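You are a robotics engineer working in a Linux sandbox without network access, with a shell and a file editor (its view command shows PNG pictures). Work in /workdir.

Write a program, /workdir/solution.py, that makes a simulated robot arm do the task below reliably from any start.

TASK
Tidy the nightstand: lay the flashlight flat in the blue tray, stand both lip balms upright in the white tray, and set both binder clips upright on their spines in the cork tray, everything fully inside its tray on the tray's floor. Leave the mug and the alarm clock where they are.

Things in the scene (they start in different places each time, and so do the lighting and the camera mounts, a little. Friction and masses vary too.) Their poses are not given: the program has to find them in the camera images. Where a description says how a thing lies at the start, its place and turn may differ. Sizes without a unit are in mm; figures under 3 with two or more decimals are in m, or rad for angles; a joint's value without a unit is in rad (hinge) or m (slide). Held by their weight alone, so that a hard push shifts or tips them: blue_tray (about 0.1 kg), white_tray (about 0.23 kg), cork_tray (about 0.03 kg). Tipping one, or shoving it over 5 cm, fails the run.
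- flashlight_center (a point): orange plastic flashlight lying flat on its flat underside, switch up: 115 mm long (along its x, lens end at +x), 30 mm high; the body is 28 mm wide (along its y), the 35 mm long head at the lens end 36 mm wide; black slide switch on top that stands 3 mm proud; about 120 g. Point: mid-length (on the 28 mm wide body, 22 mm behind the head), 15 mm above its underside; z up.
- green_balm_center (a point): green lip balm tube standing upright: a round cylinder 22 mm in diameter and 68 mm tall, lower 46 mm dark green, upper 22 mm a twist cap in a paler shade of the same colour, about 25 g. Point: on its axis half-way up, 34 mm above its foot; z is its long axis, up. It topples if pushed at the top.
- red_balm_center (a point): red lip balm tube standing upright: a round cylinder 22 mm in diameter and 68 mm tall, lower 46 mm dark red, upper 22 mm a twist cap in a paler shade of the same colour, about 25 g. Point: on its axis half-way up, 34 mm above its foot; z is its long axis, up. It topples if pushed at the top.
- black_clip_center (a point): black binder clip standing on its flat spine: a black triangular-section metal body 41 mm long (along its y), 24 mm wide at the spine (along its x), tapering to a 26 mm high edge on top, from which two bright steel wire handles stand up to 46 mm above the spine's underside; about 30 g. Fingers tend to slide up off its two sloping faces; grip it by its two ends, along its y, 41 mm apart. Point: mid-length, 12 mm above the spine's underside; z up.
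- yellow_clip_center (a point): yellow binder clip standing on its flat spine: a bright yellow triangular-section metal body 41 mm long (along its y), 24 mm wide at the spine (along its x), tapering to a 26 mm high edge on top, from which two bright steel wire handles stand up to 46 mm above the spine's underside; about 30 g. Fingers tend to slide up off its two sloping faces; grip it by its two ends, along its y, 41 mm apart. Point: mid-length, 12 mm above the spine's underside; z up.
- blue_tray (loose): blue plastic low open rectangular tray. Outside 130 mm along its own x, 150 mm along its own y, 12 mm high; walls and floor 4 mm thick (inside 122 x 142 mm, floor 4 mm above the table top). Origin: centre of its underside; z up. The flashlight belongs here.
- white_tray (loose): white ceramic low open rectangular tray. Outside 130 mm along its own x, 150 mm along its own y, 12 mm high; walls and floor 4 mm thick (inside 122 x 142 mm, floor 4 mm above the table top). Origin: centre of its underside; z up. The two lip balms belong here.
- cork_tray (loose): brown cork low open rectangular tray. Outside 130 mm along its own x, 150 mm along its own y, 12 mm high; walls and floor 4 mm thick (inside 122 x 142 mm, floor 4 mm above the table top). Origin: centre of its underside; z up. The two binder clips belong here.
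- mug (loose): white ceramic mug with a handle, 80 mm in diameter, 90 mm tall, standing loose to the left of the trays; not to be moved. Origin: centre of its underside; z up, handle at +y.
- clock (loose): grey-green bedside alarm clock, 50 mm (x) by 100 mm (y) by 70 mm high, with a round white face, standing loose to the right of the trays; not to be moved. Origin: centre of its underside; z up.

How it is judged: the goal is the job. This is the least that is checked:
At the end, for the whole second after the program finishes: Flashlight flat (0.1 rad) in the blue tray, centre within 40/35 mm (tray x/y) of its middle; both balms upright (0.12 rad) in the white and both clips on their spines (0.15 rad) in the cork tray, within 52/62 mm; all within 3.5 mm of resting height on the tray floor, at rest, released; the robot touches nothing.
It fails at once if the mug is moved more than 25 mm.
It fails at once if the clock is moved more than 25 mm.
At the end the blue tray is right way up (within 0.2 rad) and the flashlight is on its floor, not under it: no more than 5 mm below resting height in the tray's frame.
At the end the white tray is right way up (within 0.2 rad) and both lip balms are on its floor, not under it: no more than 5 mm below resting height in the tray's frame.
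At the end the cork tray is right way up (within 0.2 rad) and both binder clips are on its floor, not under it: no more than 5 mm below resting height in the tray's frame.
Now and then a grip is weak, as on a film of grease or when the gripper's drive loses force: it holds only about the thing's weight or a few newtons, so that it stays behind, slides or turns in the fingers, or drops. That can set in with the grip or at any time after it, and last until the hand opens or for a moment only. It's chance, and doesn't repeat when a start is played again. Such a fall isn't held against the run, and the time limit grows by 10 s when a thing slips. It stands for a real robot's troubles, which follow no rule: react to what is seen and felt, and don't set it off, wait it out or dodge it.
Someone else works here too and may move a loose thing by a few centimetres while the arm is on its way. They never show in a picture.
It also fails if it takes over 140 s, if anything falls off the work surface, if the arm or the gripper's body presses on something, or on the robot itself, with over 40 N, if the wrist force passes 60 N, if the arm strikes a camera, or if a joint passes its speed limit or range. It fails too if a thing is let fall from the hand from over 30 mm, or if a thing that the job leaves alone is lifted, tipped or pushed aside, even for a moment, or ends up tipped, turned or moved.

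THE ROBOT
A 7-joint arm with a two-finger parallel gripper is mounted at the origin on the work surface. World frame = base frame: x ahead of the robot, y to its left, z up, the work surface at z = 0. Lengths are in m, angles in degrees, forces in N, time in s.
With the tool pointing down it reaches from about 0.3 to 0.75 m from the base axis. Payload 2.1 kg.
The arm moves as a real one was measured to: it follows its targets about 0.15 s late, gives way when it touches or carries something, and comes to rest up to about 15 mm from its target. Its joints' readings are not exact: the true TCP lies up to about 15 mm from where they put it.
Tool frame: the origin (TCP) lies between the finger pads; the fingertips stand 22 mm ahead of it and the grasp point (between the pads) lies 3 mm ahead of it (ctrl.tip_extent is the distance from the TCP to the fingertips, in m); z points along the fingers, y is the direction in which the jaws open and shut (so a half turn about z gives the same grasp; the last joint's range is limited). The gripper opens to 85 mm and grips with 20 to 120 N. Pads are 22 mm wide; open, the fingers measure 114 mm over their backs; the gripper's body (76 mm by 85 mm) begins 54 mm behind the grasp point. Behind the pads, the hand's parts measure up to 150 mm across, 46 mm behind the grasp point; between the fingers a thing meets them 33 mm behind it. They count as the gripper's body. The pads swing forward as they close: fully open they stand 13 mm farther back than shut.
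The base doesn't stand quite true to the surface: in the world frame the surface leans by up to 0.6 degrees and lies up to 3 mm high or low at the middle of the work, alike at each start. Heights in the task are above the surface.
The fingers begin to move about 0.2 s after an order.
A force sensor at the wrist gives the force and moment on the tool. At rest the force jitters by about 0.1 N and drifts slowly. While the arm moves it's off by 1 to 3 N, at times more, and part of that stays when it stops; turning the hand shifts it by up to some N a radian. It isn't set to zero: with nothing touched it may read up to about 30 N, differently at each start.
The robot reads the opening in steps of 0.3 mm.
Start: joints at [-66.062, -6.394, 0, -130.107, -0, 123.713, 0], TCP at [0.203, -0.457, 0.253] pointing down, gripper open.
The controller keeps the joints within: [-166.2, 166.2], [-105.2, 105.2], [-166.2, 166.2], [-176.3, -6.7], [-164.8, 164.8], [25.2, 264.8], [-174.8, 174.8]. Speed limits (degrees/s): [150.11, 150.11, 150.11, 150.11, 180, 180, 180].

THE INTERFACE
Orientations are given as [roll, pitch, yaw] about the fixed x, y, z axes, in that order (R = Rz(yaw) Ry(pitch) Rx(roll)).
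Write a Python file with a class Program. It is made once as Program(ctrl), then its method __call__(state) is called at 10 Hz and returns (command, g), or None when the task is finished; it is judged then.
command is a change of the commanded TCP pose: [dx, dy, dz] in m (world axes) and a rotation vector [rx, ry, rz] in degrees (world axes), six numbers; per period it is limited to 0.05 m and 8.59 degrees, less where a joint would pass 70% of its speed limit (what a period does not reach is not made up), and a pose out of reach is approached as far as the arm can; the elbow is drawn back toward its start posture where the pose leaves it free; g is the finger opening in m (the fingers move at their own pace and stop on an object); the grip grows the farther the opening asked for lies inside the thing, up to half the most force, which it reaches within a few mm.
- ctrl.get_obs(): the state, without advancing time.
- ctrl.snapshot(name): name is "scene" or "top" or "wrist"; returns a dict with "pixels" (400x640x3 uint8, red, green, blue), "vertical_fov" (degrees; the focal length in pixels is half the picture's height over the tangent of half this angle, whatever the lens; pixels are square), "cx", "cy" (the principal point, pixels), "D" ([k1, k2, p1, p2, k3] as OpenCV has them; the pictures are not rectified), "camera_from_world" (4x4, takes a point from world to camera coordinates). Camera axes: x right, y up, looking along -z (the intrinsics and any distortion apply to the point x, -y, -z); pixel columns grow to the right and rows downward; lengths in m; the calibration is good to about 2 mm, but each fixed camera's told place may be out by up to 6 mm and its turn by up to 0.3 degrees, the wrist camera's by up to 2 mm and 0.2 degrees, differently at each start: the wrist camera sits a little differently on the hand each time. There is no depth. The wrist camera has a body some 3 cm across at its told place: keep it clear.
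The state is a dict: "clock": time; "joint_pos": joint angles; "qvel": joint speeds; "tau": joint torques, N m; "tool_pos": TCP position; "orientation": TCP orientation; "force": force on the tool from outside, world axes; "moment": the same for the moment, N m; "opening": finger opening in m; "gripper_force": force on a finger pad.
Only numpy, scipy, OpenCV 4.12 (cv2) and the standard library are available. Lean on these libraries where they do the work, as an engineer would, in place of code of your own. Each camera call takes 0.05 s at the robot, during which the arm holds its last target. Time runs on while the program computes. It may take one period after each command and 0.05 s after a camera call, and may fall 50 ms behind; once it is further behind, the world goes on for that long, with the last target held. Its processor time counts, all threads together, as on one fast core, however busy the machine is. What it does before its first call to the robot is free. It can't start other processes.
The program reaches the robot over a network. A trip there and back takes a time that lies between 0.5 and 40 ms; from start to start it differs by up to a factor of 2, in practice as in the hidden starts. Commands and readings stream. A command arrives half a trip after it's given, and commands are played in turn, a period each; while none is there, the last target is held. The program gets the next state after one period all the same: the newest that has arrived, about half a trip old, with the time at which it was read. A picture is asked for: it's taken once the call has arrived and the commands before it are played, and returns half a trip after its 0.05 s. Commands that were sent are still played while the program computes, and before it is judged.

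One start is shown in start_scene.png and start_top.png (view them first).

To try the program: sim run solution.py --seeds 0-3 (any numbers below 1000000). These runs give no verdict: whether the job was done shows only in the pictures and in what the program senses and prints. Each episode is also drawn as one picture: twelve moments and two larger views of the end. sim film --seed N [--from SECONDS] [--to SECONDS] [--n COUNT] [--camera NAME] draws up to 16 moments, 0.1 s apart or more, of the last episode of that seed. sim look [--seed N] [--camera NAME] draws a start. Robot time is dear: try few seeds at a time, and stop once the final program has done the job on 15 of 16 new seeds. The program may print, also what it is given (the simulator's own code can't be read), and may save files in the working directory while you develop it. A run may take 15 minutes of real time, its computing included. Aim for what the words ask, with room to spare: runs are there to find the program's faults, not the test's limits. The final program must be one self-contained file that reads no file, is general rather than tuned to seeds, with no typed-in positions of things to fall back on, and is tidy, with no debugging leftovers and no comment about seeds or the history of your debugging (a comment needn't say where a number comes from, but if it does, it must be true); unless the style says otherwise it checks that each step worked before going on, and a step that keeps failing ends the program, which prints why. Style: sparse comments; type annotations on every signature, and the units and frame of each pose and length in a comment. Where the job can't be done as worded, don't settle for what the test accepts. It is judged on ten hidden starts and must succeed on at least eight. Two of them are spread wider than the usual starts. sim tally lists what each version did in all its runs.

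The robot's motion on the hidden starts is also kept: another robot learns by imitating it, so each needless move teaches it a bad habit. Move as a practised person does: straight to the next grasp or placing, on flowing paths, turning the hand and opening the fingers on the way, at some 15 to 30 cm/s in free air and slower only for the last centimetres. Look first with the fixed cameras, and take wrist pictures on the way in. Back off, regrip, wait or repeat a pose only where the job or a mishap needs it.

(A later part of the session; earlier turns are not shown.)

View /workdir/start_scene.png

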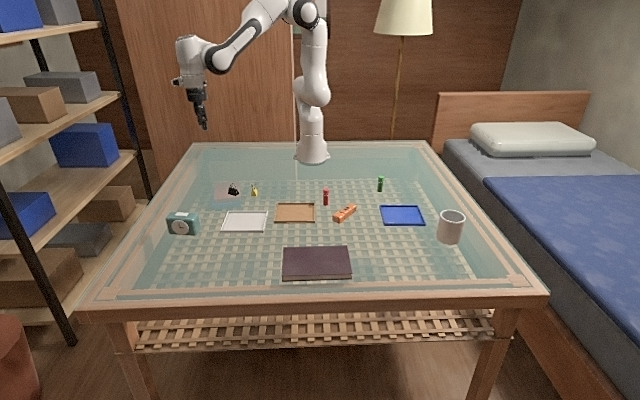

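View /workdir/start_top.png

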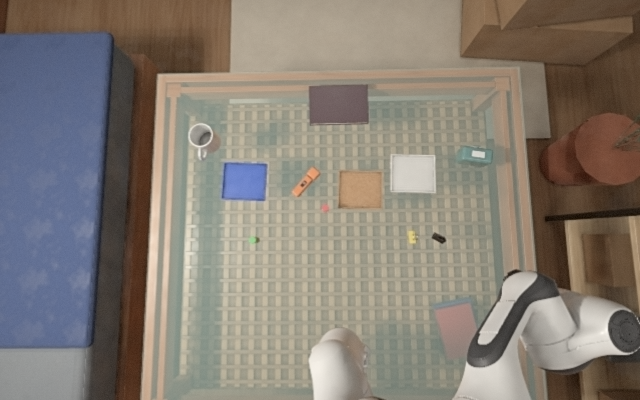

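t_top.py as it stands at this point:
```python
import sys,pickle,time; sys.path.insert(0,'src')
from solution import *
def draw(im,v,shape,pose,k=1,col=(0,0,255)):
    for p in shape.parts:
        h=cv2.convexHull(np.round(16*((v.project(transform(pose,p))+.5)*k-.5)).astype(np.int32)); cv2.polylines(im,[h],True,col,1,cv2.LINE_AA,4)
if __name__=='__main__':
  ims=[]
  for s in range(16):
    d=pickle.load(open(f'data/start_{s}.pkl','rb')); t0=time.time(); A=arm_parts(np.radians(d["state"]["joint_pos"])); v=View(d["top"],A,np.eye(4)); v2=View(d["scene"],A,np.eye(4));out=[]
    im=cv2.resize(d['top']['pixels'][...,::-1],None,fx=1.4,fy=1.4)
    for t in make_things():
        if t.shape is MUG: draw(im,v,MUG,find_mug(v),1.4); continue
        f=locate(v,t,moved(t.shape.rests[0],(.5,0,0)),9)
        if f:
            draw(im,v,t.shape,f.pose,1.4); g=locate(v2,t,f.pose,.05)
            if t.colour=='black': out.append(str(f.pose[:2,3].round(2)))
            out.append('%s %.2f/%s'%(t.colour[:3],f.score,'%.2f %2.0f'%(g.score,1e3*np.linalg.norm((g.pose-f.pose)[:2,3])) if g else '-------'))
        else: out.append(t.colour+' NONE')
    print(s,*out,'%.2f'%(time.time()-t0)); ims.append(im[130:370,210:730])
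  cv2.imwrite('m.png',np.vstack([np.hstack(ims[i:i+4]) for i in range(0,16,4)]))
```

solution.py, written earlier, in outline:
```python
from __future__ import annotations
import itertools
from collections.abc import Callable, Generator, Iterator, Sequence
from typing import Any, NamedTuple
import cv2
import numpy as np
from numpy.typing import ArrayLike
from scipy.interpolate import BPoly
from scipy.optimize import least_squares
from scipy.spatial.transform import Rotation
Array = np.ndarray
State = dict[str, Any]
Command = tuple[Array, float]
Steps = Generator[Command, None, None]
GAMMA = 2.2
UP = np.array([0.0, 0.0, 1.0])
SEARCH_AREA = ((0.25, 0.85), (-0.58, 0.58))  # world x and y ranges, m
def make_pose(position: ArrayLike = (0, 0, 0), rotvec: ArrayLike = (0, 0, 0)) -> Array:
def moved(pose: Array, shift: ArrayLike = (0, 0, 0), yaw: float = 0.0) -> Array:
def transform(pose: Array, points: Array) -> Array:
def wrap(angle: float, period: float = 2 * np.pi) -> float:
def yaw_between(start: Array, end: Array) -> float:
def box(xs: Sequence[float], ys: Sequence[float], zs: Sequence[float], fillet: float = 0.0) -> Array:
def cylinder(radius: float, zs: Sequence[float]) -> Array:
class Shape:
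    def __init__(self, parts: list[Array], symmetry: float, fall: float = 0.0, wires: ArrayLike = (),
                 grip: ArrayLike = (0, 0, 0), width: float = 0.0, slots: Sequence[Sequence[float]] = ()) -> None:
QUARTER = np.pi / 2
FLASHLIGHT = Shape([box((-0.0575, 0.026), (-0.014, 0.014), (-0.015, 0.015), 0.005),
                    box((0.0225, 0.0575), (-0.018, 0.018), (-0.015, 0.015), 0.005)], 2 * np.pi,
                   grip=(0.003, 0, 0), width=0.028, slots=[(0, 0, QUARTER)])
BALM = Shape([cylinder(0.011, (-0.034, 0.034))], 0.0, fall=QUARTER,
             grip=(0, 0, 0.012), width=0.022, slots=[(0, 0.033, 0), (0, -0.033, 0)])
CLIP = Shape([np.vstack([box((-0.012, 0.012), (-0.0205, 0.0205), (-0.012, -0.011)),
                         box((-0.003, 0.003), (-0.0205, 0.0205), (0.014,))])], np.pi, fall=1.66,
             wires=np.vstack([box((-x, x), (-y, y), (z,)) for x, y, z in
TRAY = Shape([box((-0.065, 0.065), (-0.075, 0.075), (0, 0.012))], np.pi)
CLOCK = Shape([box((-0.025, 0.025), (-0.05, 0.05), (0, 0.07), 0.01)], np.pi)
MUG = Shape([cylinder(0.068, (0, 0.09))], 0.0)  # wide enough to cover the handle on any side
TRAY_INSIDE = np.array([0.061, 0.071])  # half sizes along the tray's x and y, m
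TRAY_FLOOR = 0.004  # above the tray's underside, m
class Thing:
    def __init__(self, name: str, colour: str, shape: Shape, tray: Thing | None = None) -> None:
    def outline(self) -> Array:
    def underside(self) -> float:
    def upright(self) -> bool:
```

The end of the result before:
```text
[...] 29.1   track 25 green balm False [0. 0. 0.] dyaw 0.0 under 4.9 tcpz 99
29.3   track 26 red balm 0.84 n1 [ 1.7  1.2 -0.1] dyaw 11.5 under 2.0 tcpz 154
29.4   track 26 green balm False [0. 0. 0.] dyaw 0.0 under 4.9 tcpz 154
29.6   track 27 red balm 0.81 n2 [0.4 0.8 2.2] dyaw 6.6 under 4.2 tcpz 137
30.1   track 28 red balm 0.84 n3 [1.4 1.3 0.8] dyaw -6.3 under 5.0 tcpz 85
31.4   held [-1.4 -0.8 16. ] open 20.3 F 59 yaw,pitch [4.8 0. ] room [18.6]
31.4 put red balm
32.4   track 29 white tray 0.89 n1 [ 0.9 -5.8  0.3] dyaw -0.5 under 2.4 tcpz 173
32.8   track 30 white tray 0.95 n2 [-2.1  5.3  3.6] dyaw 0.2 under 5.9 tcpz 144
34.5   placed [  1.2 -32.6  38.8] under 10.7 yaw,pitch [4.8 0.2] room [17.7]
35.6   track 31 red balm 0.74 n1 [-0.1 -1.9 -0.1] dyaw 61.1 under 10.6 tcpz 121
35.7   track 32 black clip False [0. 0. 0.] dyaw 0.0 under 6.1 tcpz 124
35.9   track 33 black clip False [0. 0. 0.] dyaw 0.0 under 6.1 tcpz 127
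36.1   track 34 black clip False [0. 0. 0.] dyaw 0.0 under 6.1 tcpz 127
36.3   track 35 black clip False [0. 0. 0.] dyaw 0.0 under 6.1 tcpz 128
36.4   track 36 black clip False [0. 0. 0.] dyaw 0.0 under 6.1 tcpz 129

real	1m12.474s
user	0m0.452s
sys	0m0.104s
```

```bash
cd /workdir; cat > show.py <<'E'
from t_top import *
d=pickle.load(open(f'data/run_{sys.argv[1]}.pkl','rb'));T={t.name:t for t in make_things()};ims=[]
for i in map(int,sys.argv[2].split(',')):
    n,p,st,ph=d['pics'][i];tool=np.linalg.inv(p['camera_from_world'])@d['mount']
    v=View(p,[transform(tool,x) for x in hand_parts(st['opening'])] if n=='wrist' else [],tool);im=p['pixels'][...,::-1].copy()
    if len(sys.argv)<4:
      cv2.drawContours(im,cv2.findContours(v.hidden,0,1)[0],-1,(255,0,0))
      for j,name,b,a,r in d['tracks']:
        if j==i:
            t=T[name];cv2.drawContours(im,cv2.findContours(v.mask(t.colour),0,1)[0],-1,(0,255,255));draw(im,v,t.shape,a,1,(0,255,0) if r else (0,0,255))
    cv2.putText(im,'%d %.1f %s'%(i,st['clock'],ph),(70,20),0,.6,(255,255,255),2);ims.append(im[:,60:540])
ims+=[ims[0]*0]*(-len(ims)%4)
cv2.imwrite('m.png',np.vstack([np.hstack(ims[i:i+4]) for i in range(0,len(ims),4)]))
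E
cat > tr.py <<'E'
from solution import *
import pickle,sys
np.set_printoptions(precision=1,suppress=True,linewidth=200)
d=pickle.load(open(f'data/run_{sys.argv[1]}.pkl','rb'))
for st,pl,tr,g,ph,c in d['log']:
    if float(sys.argv[2])<=st['clock']<=float(sys.argv[3]):
        e=twist(tool_pose(pl),Arm(st).pose)
        print('%.2f z%.1f'%(st['clock'],st['tool_pos'][2]*1e3),e[:3]*1e3,np.degrees(e[3:]),'tr',tr[:3]*1e3,'Fz%.1f o%.1f/%.0f g%.0f'%(st['force'][2],st['opening']*1e3,g*1e3,st['gripper_force']))
E
python3 show.py 1 5,6,8,9,10,11,12,19,23,24,25,31; python3 tr.py 1 9.2 14.8
```

View /workdir/m.png

View /workdir/pics/film_20_1.png

```text
9.32 z123.8 [ 23.  -17.8  21.2] [ 0.5  0.9 -7.3] tr [-2.6  1.5  4.4] Fz-3.2 o67.1/67 g0
9.42 z122.3 [ 19.5 -18.1  34.2] [ 0.4  0.5 -5.8] tr [-2.5  1.1  3.6] Fz-2.1 o67.1/67 g0
9.52 z118.0 [ 14.  -16.3  44.8] [ 0.4  0.2 -3.1] tr [-2.3  1.   3.3] Fz-1.3 o67.1/67 g0
9.70 z98.3 [-3.5 -2.9 36.4] [ 0.6  0.  -0.4] tr [-1.6  0.7  2.8] Fz-2.5 o67.1/67 g0
9.80 z90.0 [-5.5 -1.3 37. ] [ 0.7 -0.1  0.3] tr [-0.   0.3  1.9] Fz-0.6 o67.1/67 g0
9.90 z80.9 [-4.5 -1.4 34.8] [ 0.6 -0.3  0.4] tr [0.6 0.6 1.3] Fz-1.6 o67.1/67 g0
10.00 z69.2 [-3.7 -4.9 28.1] [ 0.5 -0.4  0.5] tr [2.  1.4 0.9] Fz-2.0 o67.1/67 g0
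10.18 z50.5 [-3.  -5.6 13.6] [ 0.5 -0.2  0.4] tr [3.  1.6 0.5] Fz-2.0 o67.1/67 g0
10.28 z46.4 [-1.2 -4.4 13. ] [ 0.5 -0.1  0.3] tr [ 3.   1.7 -0. ] Fz-2.0 o67.1/67 g0
10.38 z44.1 [ 0.1 -1.7 13.4] [ 0.4 -0.1  0.3] tr [ 2.8  1.5 -0.6] Fz-1.7 o67.1/67 g0
10.48 z41.0 [ 0.1  0.7 11.4] [ 0.2 -0.1  0.2] tr [ 2.8  0.9 -1.3] Fz-1.7 o67.1/67 g0
10.58 z37.0 [-0.3  1.4  7.4] [ 0.1 -0.1  0.1] tr [ 3.1  0.6 -1.9] Fz-2.2 o67.1/33 g0
10.68 z33.2 [-0.5  0.9  3.6] [0.1 0.  0. ] tr [ 3.2  0.6 -2.2] Fz-2.0 o67.1/33 g0
10.78 z30.7 [0.  0.2 1.1] [ 0.1  0.1 -0.1] tr [ 3.   0.7 -2.2] Fz-2.4 o67.1/33 g0
10.88 z29.7 [ 0.8 -0.2  0.1] [ 0.   0.  -0.1] tr [ 2.7  0.7 -2.1] Fz-2.3 o58.6/33 g0
10.98 z29.7 [ 1.2 -0.1  0.1] [-0.  -0.  -0.1] tr [ 2.7  0.7 -2.1] Fz-2.0 o43.7/33 g0
11.08 z30.7 [2.4 0.5 1.1] [-0.1 -0.2  0. ] tr [ 2.7  0.7 -2.1] Fz-1.8 o39.3/33 g60
11.18 z30.3 [ 2.1  0.5 -6.3] [-0.1 -0.2  0.1] tr [ 2.7  0.7 -2.1] Fz-2.3 o39.3/33 g60
11.28 z30.1 [  2.1   0.5 -20.5] [-0.2 -0.2  0.1] tr [ 1.9  0.5 -2.3] Fz0.9 o39.3/33 g61
11.38 z30.2 [  2.3   0.6 -41.4] [-0.2 -0.2 -0.3] tr [ 1.3  0.4 -2.4] Fz-1.8 o39.3/33 g61
11.48 z31.5 [-10.5   4.2 -62.2] [-0.1 -0.4 -3.1] tr [ 0.6  0.2 -1.9] Fz-3.6 o39.3/33 g61
11.58 z39.2 [-34.2  10.  -63.3] [ 0.1 -0.4 -6.8] tr [-0.9  0.2 -1.5] Fz-4.2 o39.3/33 g61
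11.68 z57.7 [-55.6  15.8 -48.6] [  0.1  -0.5 -10.2] tr [-2.2  0.3 -1.2] Fz-4.5 o39.3/33 g61
11.78 z84.2 [-70.   21.  -23.8] [  0.   -1.  -12.5] tr [-2.4  0.3 -0.8] Fz-2.3 o39.3/33 g60
11.88 z106.2 [-77.7  20.4  -2.1] [ -0.1  -1.6 -13.9] tr [-2.5  0.3 -1.7] Fz1.2 o39.3/33 g60
11.98 z117.2 [-82.8  16.7   9. ] [ -0.1  -1.8 -14.3] tr [-2.5  0.4 -5.1] Fz-1.1 o39.3/33 g60
12.08 z119.1 [-85.9  14.6  11.8] [  0.   -1.8 -13.8] tr [-2.5  0.4 -7.8] Fz-3.6 o39.3/33 g60
12.18 z115.4 [-86.9  15.2  10.3] [  0.2  -1.6 -12.4] tr [-2.4  0.5 -8.2] Fz-1.0 o39.3/33 g60
12.28 z109.2 [-81.3  15.5   7.8] [ 0.3 -1.4 -9.7] tr [-2.4  0.5 -6.5] Fz-3.1 o39.3/33 g60
12.47 z99.1 [-50.4   9.3   3.4] [ 0.4 -1.1 -3.4] tr [-2.3  0.6 -4.7] Fz-1.5 o39.3/33 g60
12.57 z94.3 [-46.    8.8   8.5] [ 0.4 -0.7 -1.8] tr [-2.   0.6 -2.3] Fz-2.7 o39.3/33 g60
12.67 z93.3 [-32.3   6.9  19. ] [ 0.3 -0.7 -0.5] tr [-1.8  0.6 -2. ] Fz-1.3 o39.3/33 g60
12.84 z88.2 [-8.8  1.  23. ] [ 0.2 -0.7  0.3] tr [-1.2  0.6 -2. ] Fz-1.6 o39.3/33 g60
12.94 z80.2 [-3.8  0.6 22.4] [ 0.3 -0.4  0.4] tr [-0.2  0.4 -1.8] Fz-1.5 o39.3/33 g60
13.04 z70.8 [-3.7  0.8 18.9] [0.3 0.1 0.4] tr [ 0.6  0.2 -1.2] Fz-1.8 o39.3/33 g60
13.14 z62.2 [-4.3  0.8 15. ] [0.2 0.7 0.3] tr [ 1.6  0.  -0.8] Fz-2.0 o39.3/33 g60
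13.24 z55.4 [-4.2  0.4 12. ] [0.2 1.  0.3] tr [ 2.5  0.  -0.4] Fz-2.6 o39.3/33 g60
13.34 z50.6 [-3.2 -0.1 10.1] [0.1 1.1 0.2] tr [ 2.5  0.  -0.4] Fz-2.7 o39.3/33 g60
13.44 z46.8 [-1.9 -0.4  8.4] [0.  0.9 0.2] tr [ 2.5  0.  -0.4] Fz-2.6 o39.3/33 g60
13.54 z43.6 [-1.2 -0.4  7.2] [-0.   0.7  0.3] tr [ 2.5  0.  -0.4] Fz-2.3 o39.3/33 g60
13.64 z40.9 [-1.1 -0.4  6.5] [-0.1  0.7  0.3] tr [ 2.5  0.  -0.4] Fz-2.8 o39.3/33 g60
13.74 z38.9 [-1.  -0.5  6.5] [-0.2  0.6  0.3] tr [ 2.5  0.  -0.4] Fz-2.2 o39.3/33 g60
13.84 z37.4 [-0.8 -0.7  0.5] [-0.3  0.6  0.3] tr [ 2.5  0.  -0.4] Fz4.1 o39.3/67 g61
13.94 z37.4 [-0.5 -0.6  0.5] [-0.3  0.6  0.4] tr [ 2.5  0.  -0.4] Fz1.7 o39.3/67 g61
14.04 z37.5 [-0.4 -0.6  0.6] [-0.4  0.6  0.4] tr [ 2.5  0.  -0.4] Fz-0.3 o39.3/67 g61
14.14 z37.4 [-0.3 -0.8 -6.5] [-0.4  0.5  0.4] tr [ 2.6  0.3 -0.8] Fz-2.0 o47.5/67 g0
14.24 z37.3 [ -0.2  -1.3 -20.6] [-0.5  0.5  0.4] tr [ 2.7  0.7 -0.8] Fz-1.8 o62.0/67 g0
14.34 z37.5 [  0.1  -1.4 -41.4] [-0.5  0.5  0.3] tr [ 2.6  1.  -0.9] Fz-2.1 o67.1/67 g0
14.44 z40.0 [  7.1  -8.1 -64.8] [-0.5  0.2 -0.7] tr [ 1.7  1.2 -0.5] Fz-4.0 o67.1/67 g0
14.54 z50.6 [ 24.7 -26.7 -69.4] [-0.4 -0.6 -1.9] tr [-0.7  1.1 -0.2] Fz-4.0 o67.1/67 g0
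14.64 z71.8 [ 42.5 -47.7 -55.5] [-0.4 -1.  -3.2] tr [-1.1  1.  -0.2] Fz-2.9 o67.1/67 g0
```

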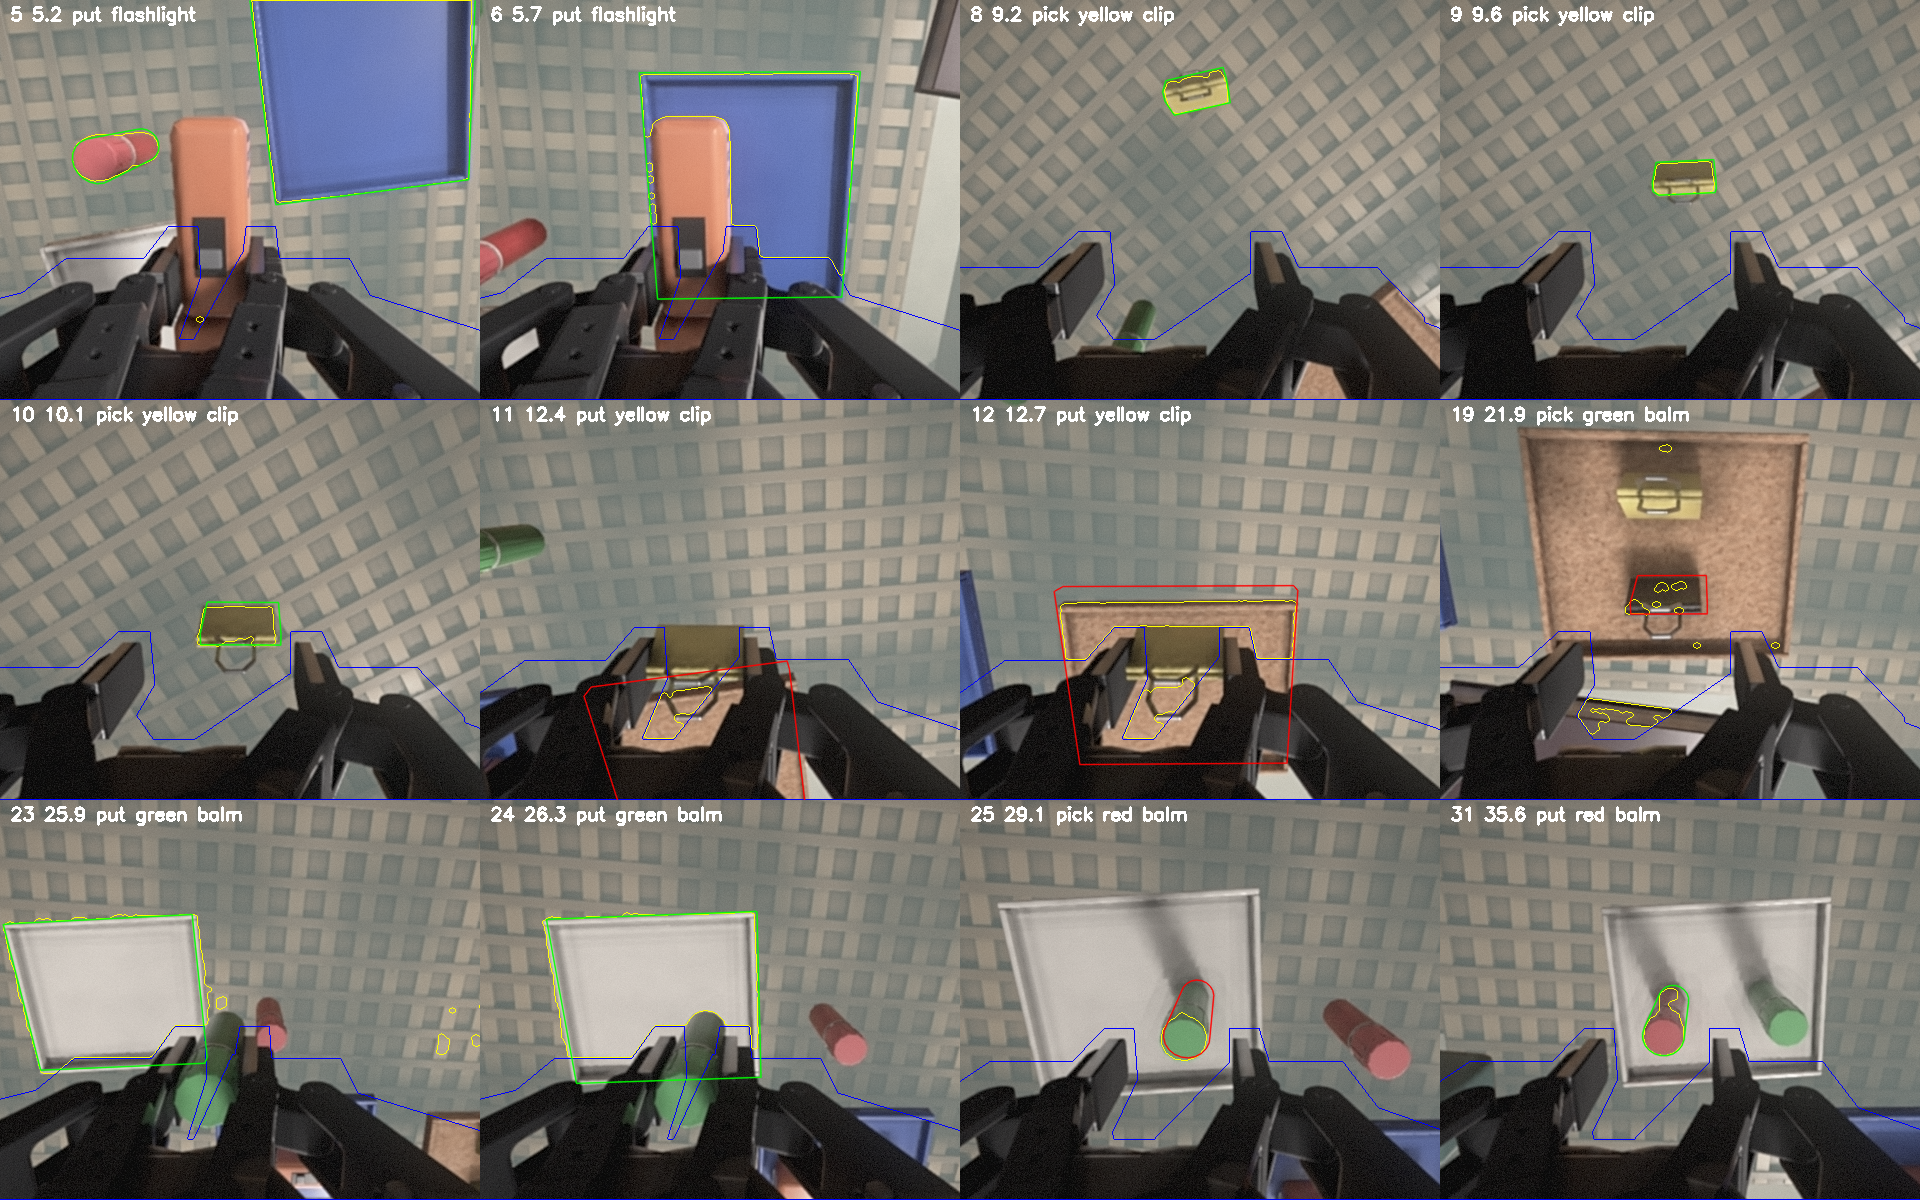

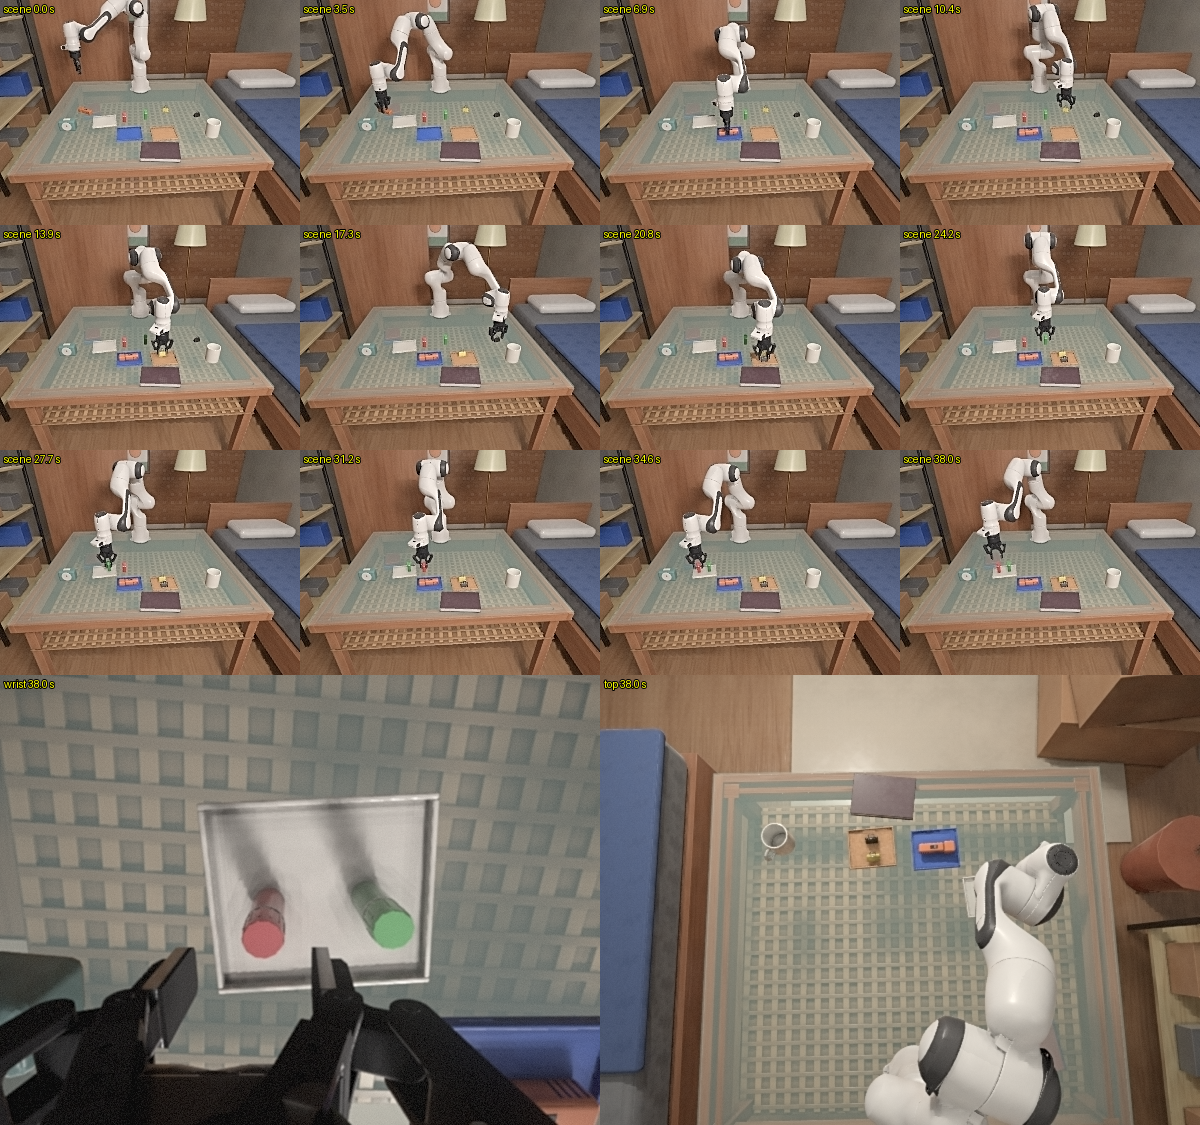

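```bash
cd /workdir; cat > px.py <<'E'
from t_top import *
d=pickle.load(open(f'data/run_{sys.argv[1]}.pkl','rb'))
for a in sys.argv[2:]:
    n,i,u,w=a.split(',');v=View(d['pics'][int(i)][1],[],np.eye(4));u=int(u)%480+60;w=int(w)%400;s=np.s_[w-1:w+2,u-1:u+2]
    print(n,'a %.2f b %.2f grey %.0f rel %.2f'%(v.redness[s].mean(),v.yellowness[s].mean(),v.grey[s].mean(),v.grey[s].mean()/v.level))
E
python3 px.py 1 blk,19,1650,585 blk,19,1690,595 blk,19,1690,608 sh,19,1670,565 sh,19,1670,572 sh,19,1650,460 wall,19,1650,645 cork,19,1580,540 yel,19,1630,512 yel,19,1630,482 gr,25,1197,990 gr,25,1197,1005 gr,25,1207,1010 sh,25,1185,965 wh,25,1100,980 red,31,1678,1000 red,31,1655,1005 sh,31,1660,970 gr,31,1770,995 bg,31,1600,850 bg,31,1800,1150
```

```text
blk a 0.18 b 0.19 grey 51 rel 0.35
blk a 0.17 b 0.23 grey 64 rel 0.44
blk a 0.06 b 0.04 grey 97 rel 0.66
sh a 0.22 b 0.21 grey 82 rel 0.56
sh a 0.21 b 0.21 grey 73 rel 0.49
sh a 0.20 b 0.20 grey 76 rel 0.51
wall a 0.23 b 0.20 grey 56 rel 0.38
cork a 0.22 b 0.19 grey 158 rel 1.07
yel a 0.10 b 0.40 grey 194 rel 1.32
yel a 0.15 b 0.36 grey 101 rel 0.69
gr a -0.08 b 0.13 grey 101 rel 0.68
gr a -0.03 b 0.11 grey 109 rel 0.74
gr a -0.00 b 0.07 grey 149 rel 1.00
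sh a 0.02 b 0.04 grey 114 rel 0.77
wh a 0.03 b 0.04 grey 195 rel 1.31
red a 0.19 b 0.03 grey 122 rel 0.82
red a 0.12 b 0.04 grey 132 rel 0.89
sh a 0.04 b 0.04 grey 121 rel 0.82
gr a -0.06 b 0.12 grey 104 rel 0.70
bg a 0.05 b 0.08 grey 132 rel 0.89
bg a 0.02 b 0.03 grey 25 rel 0.17
```

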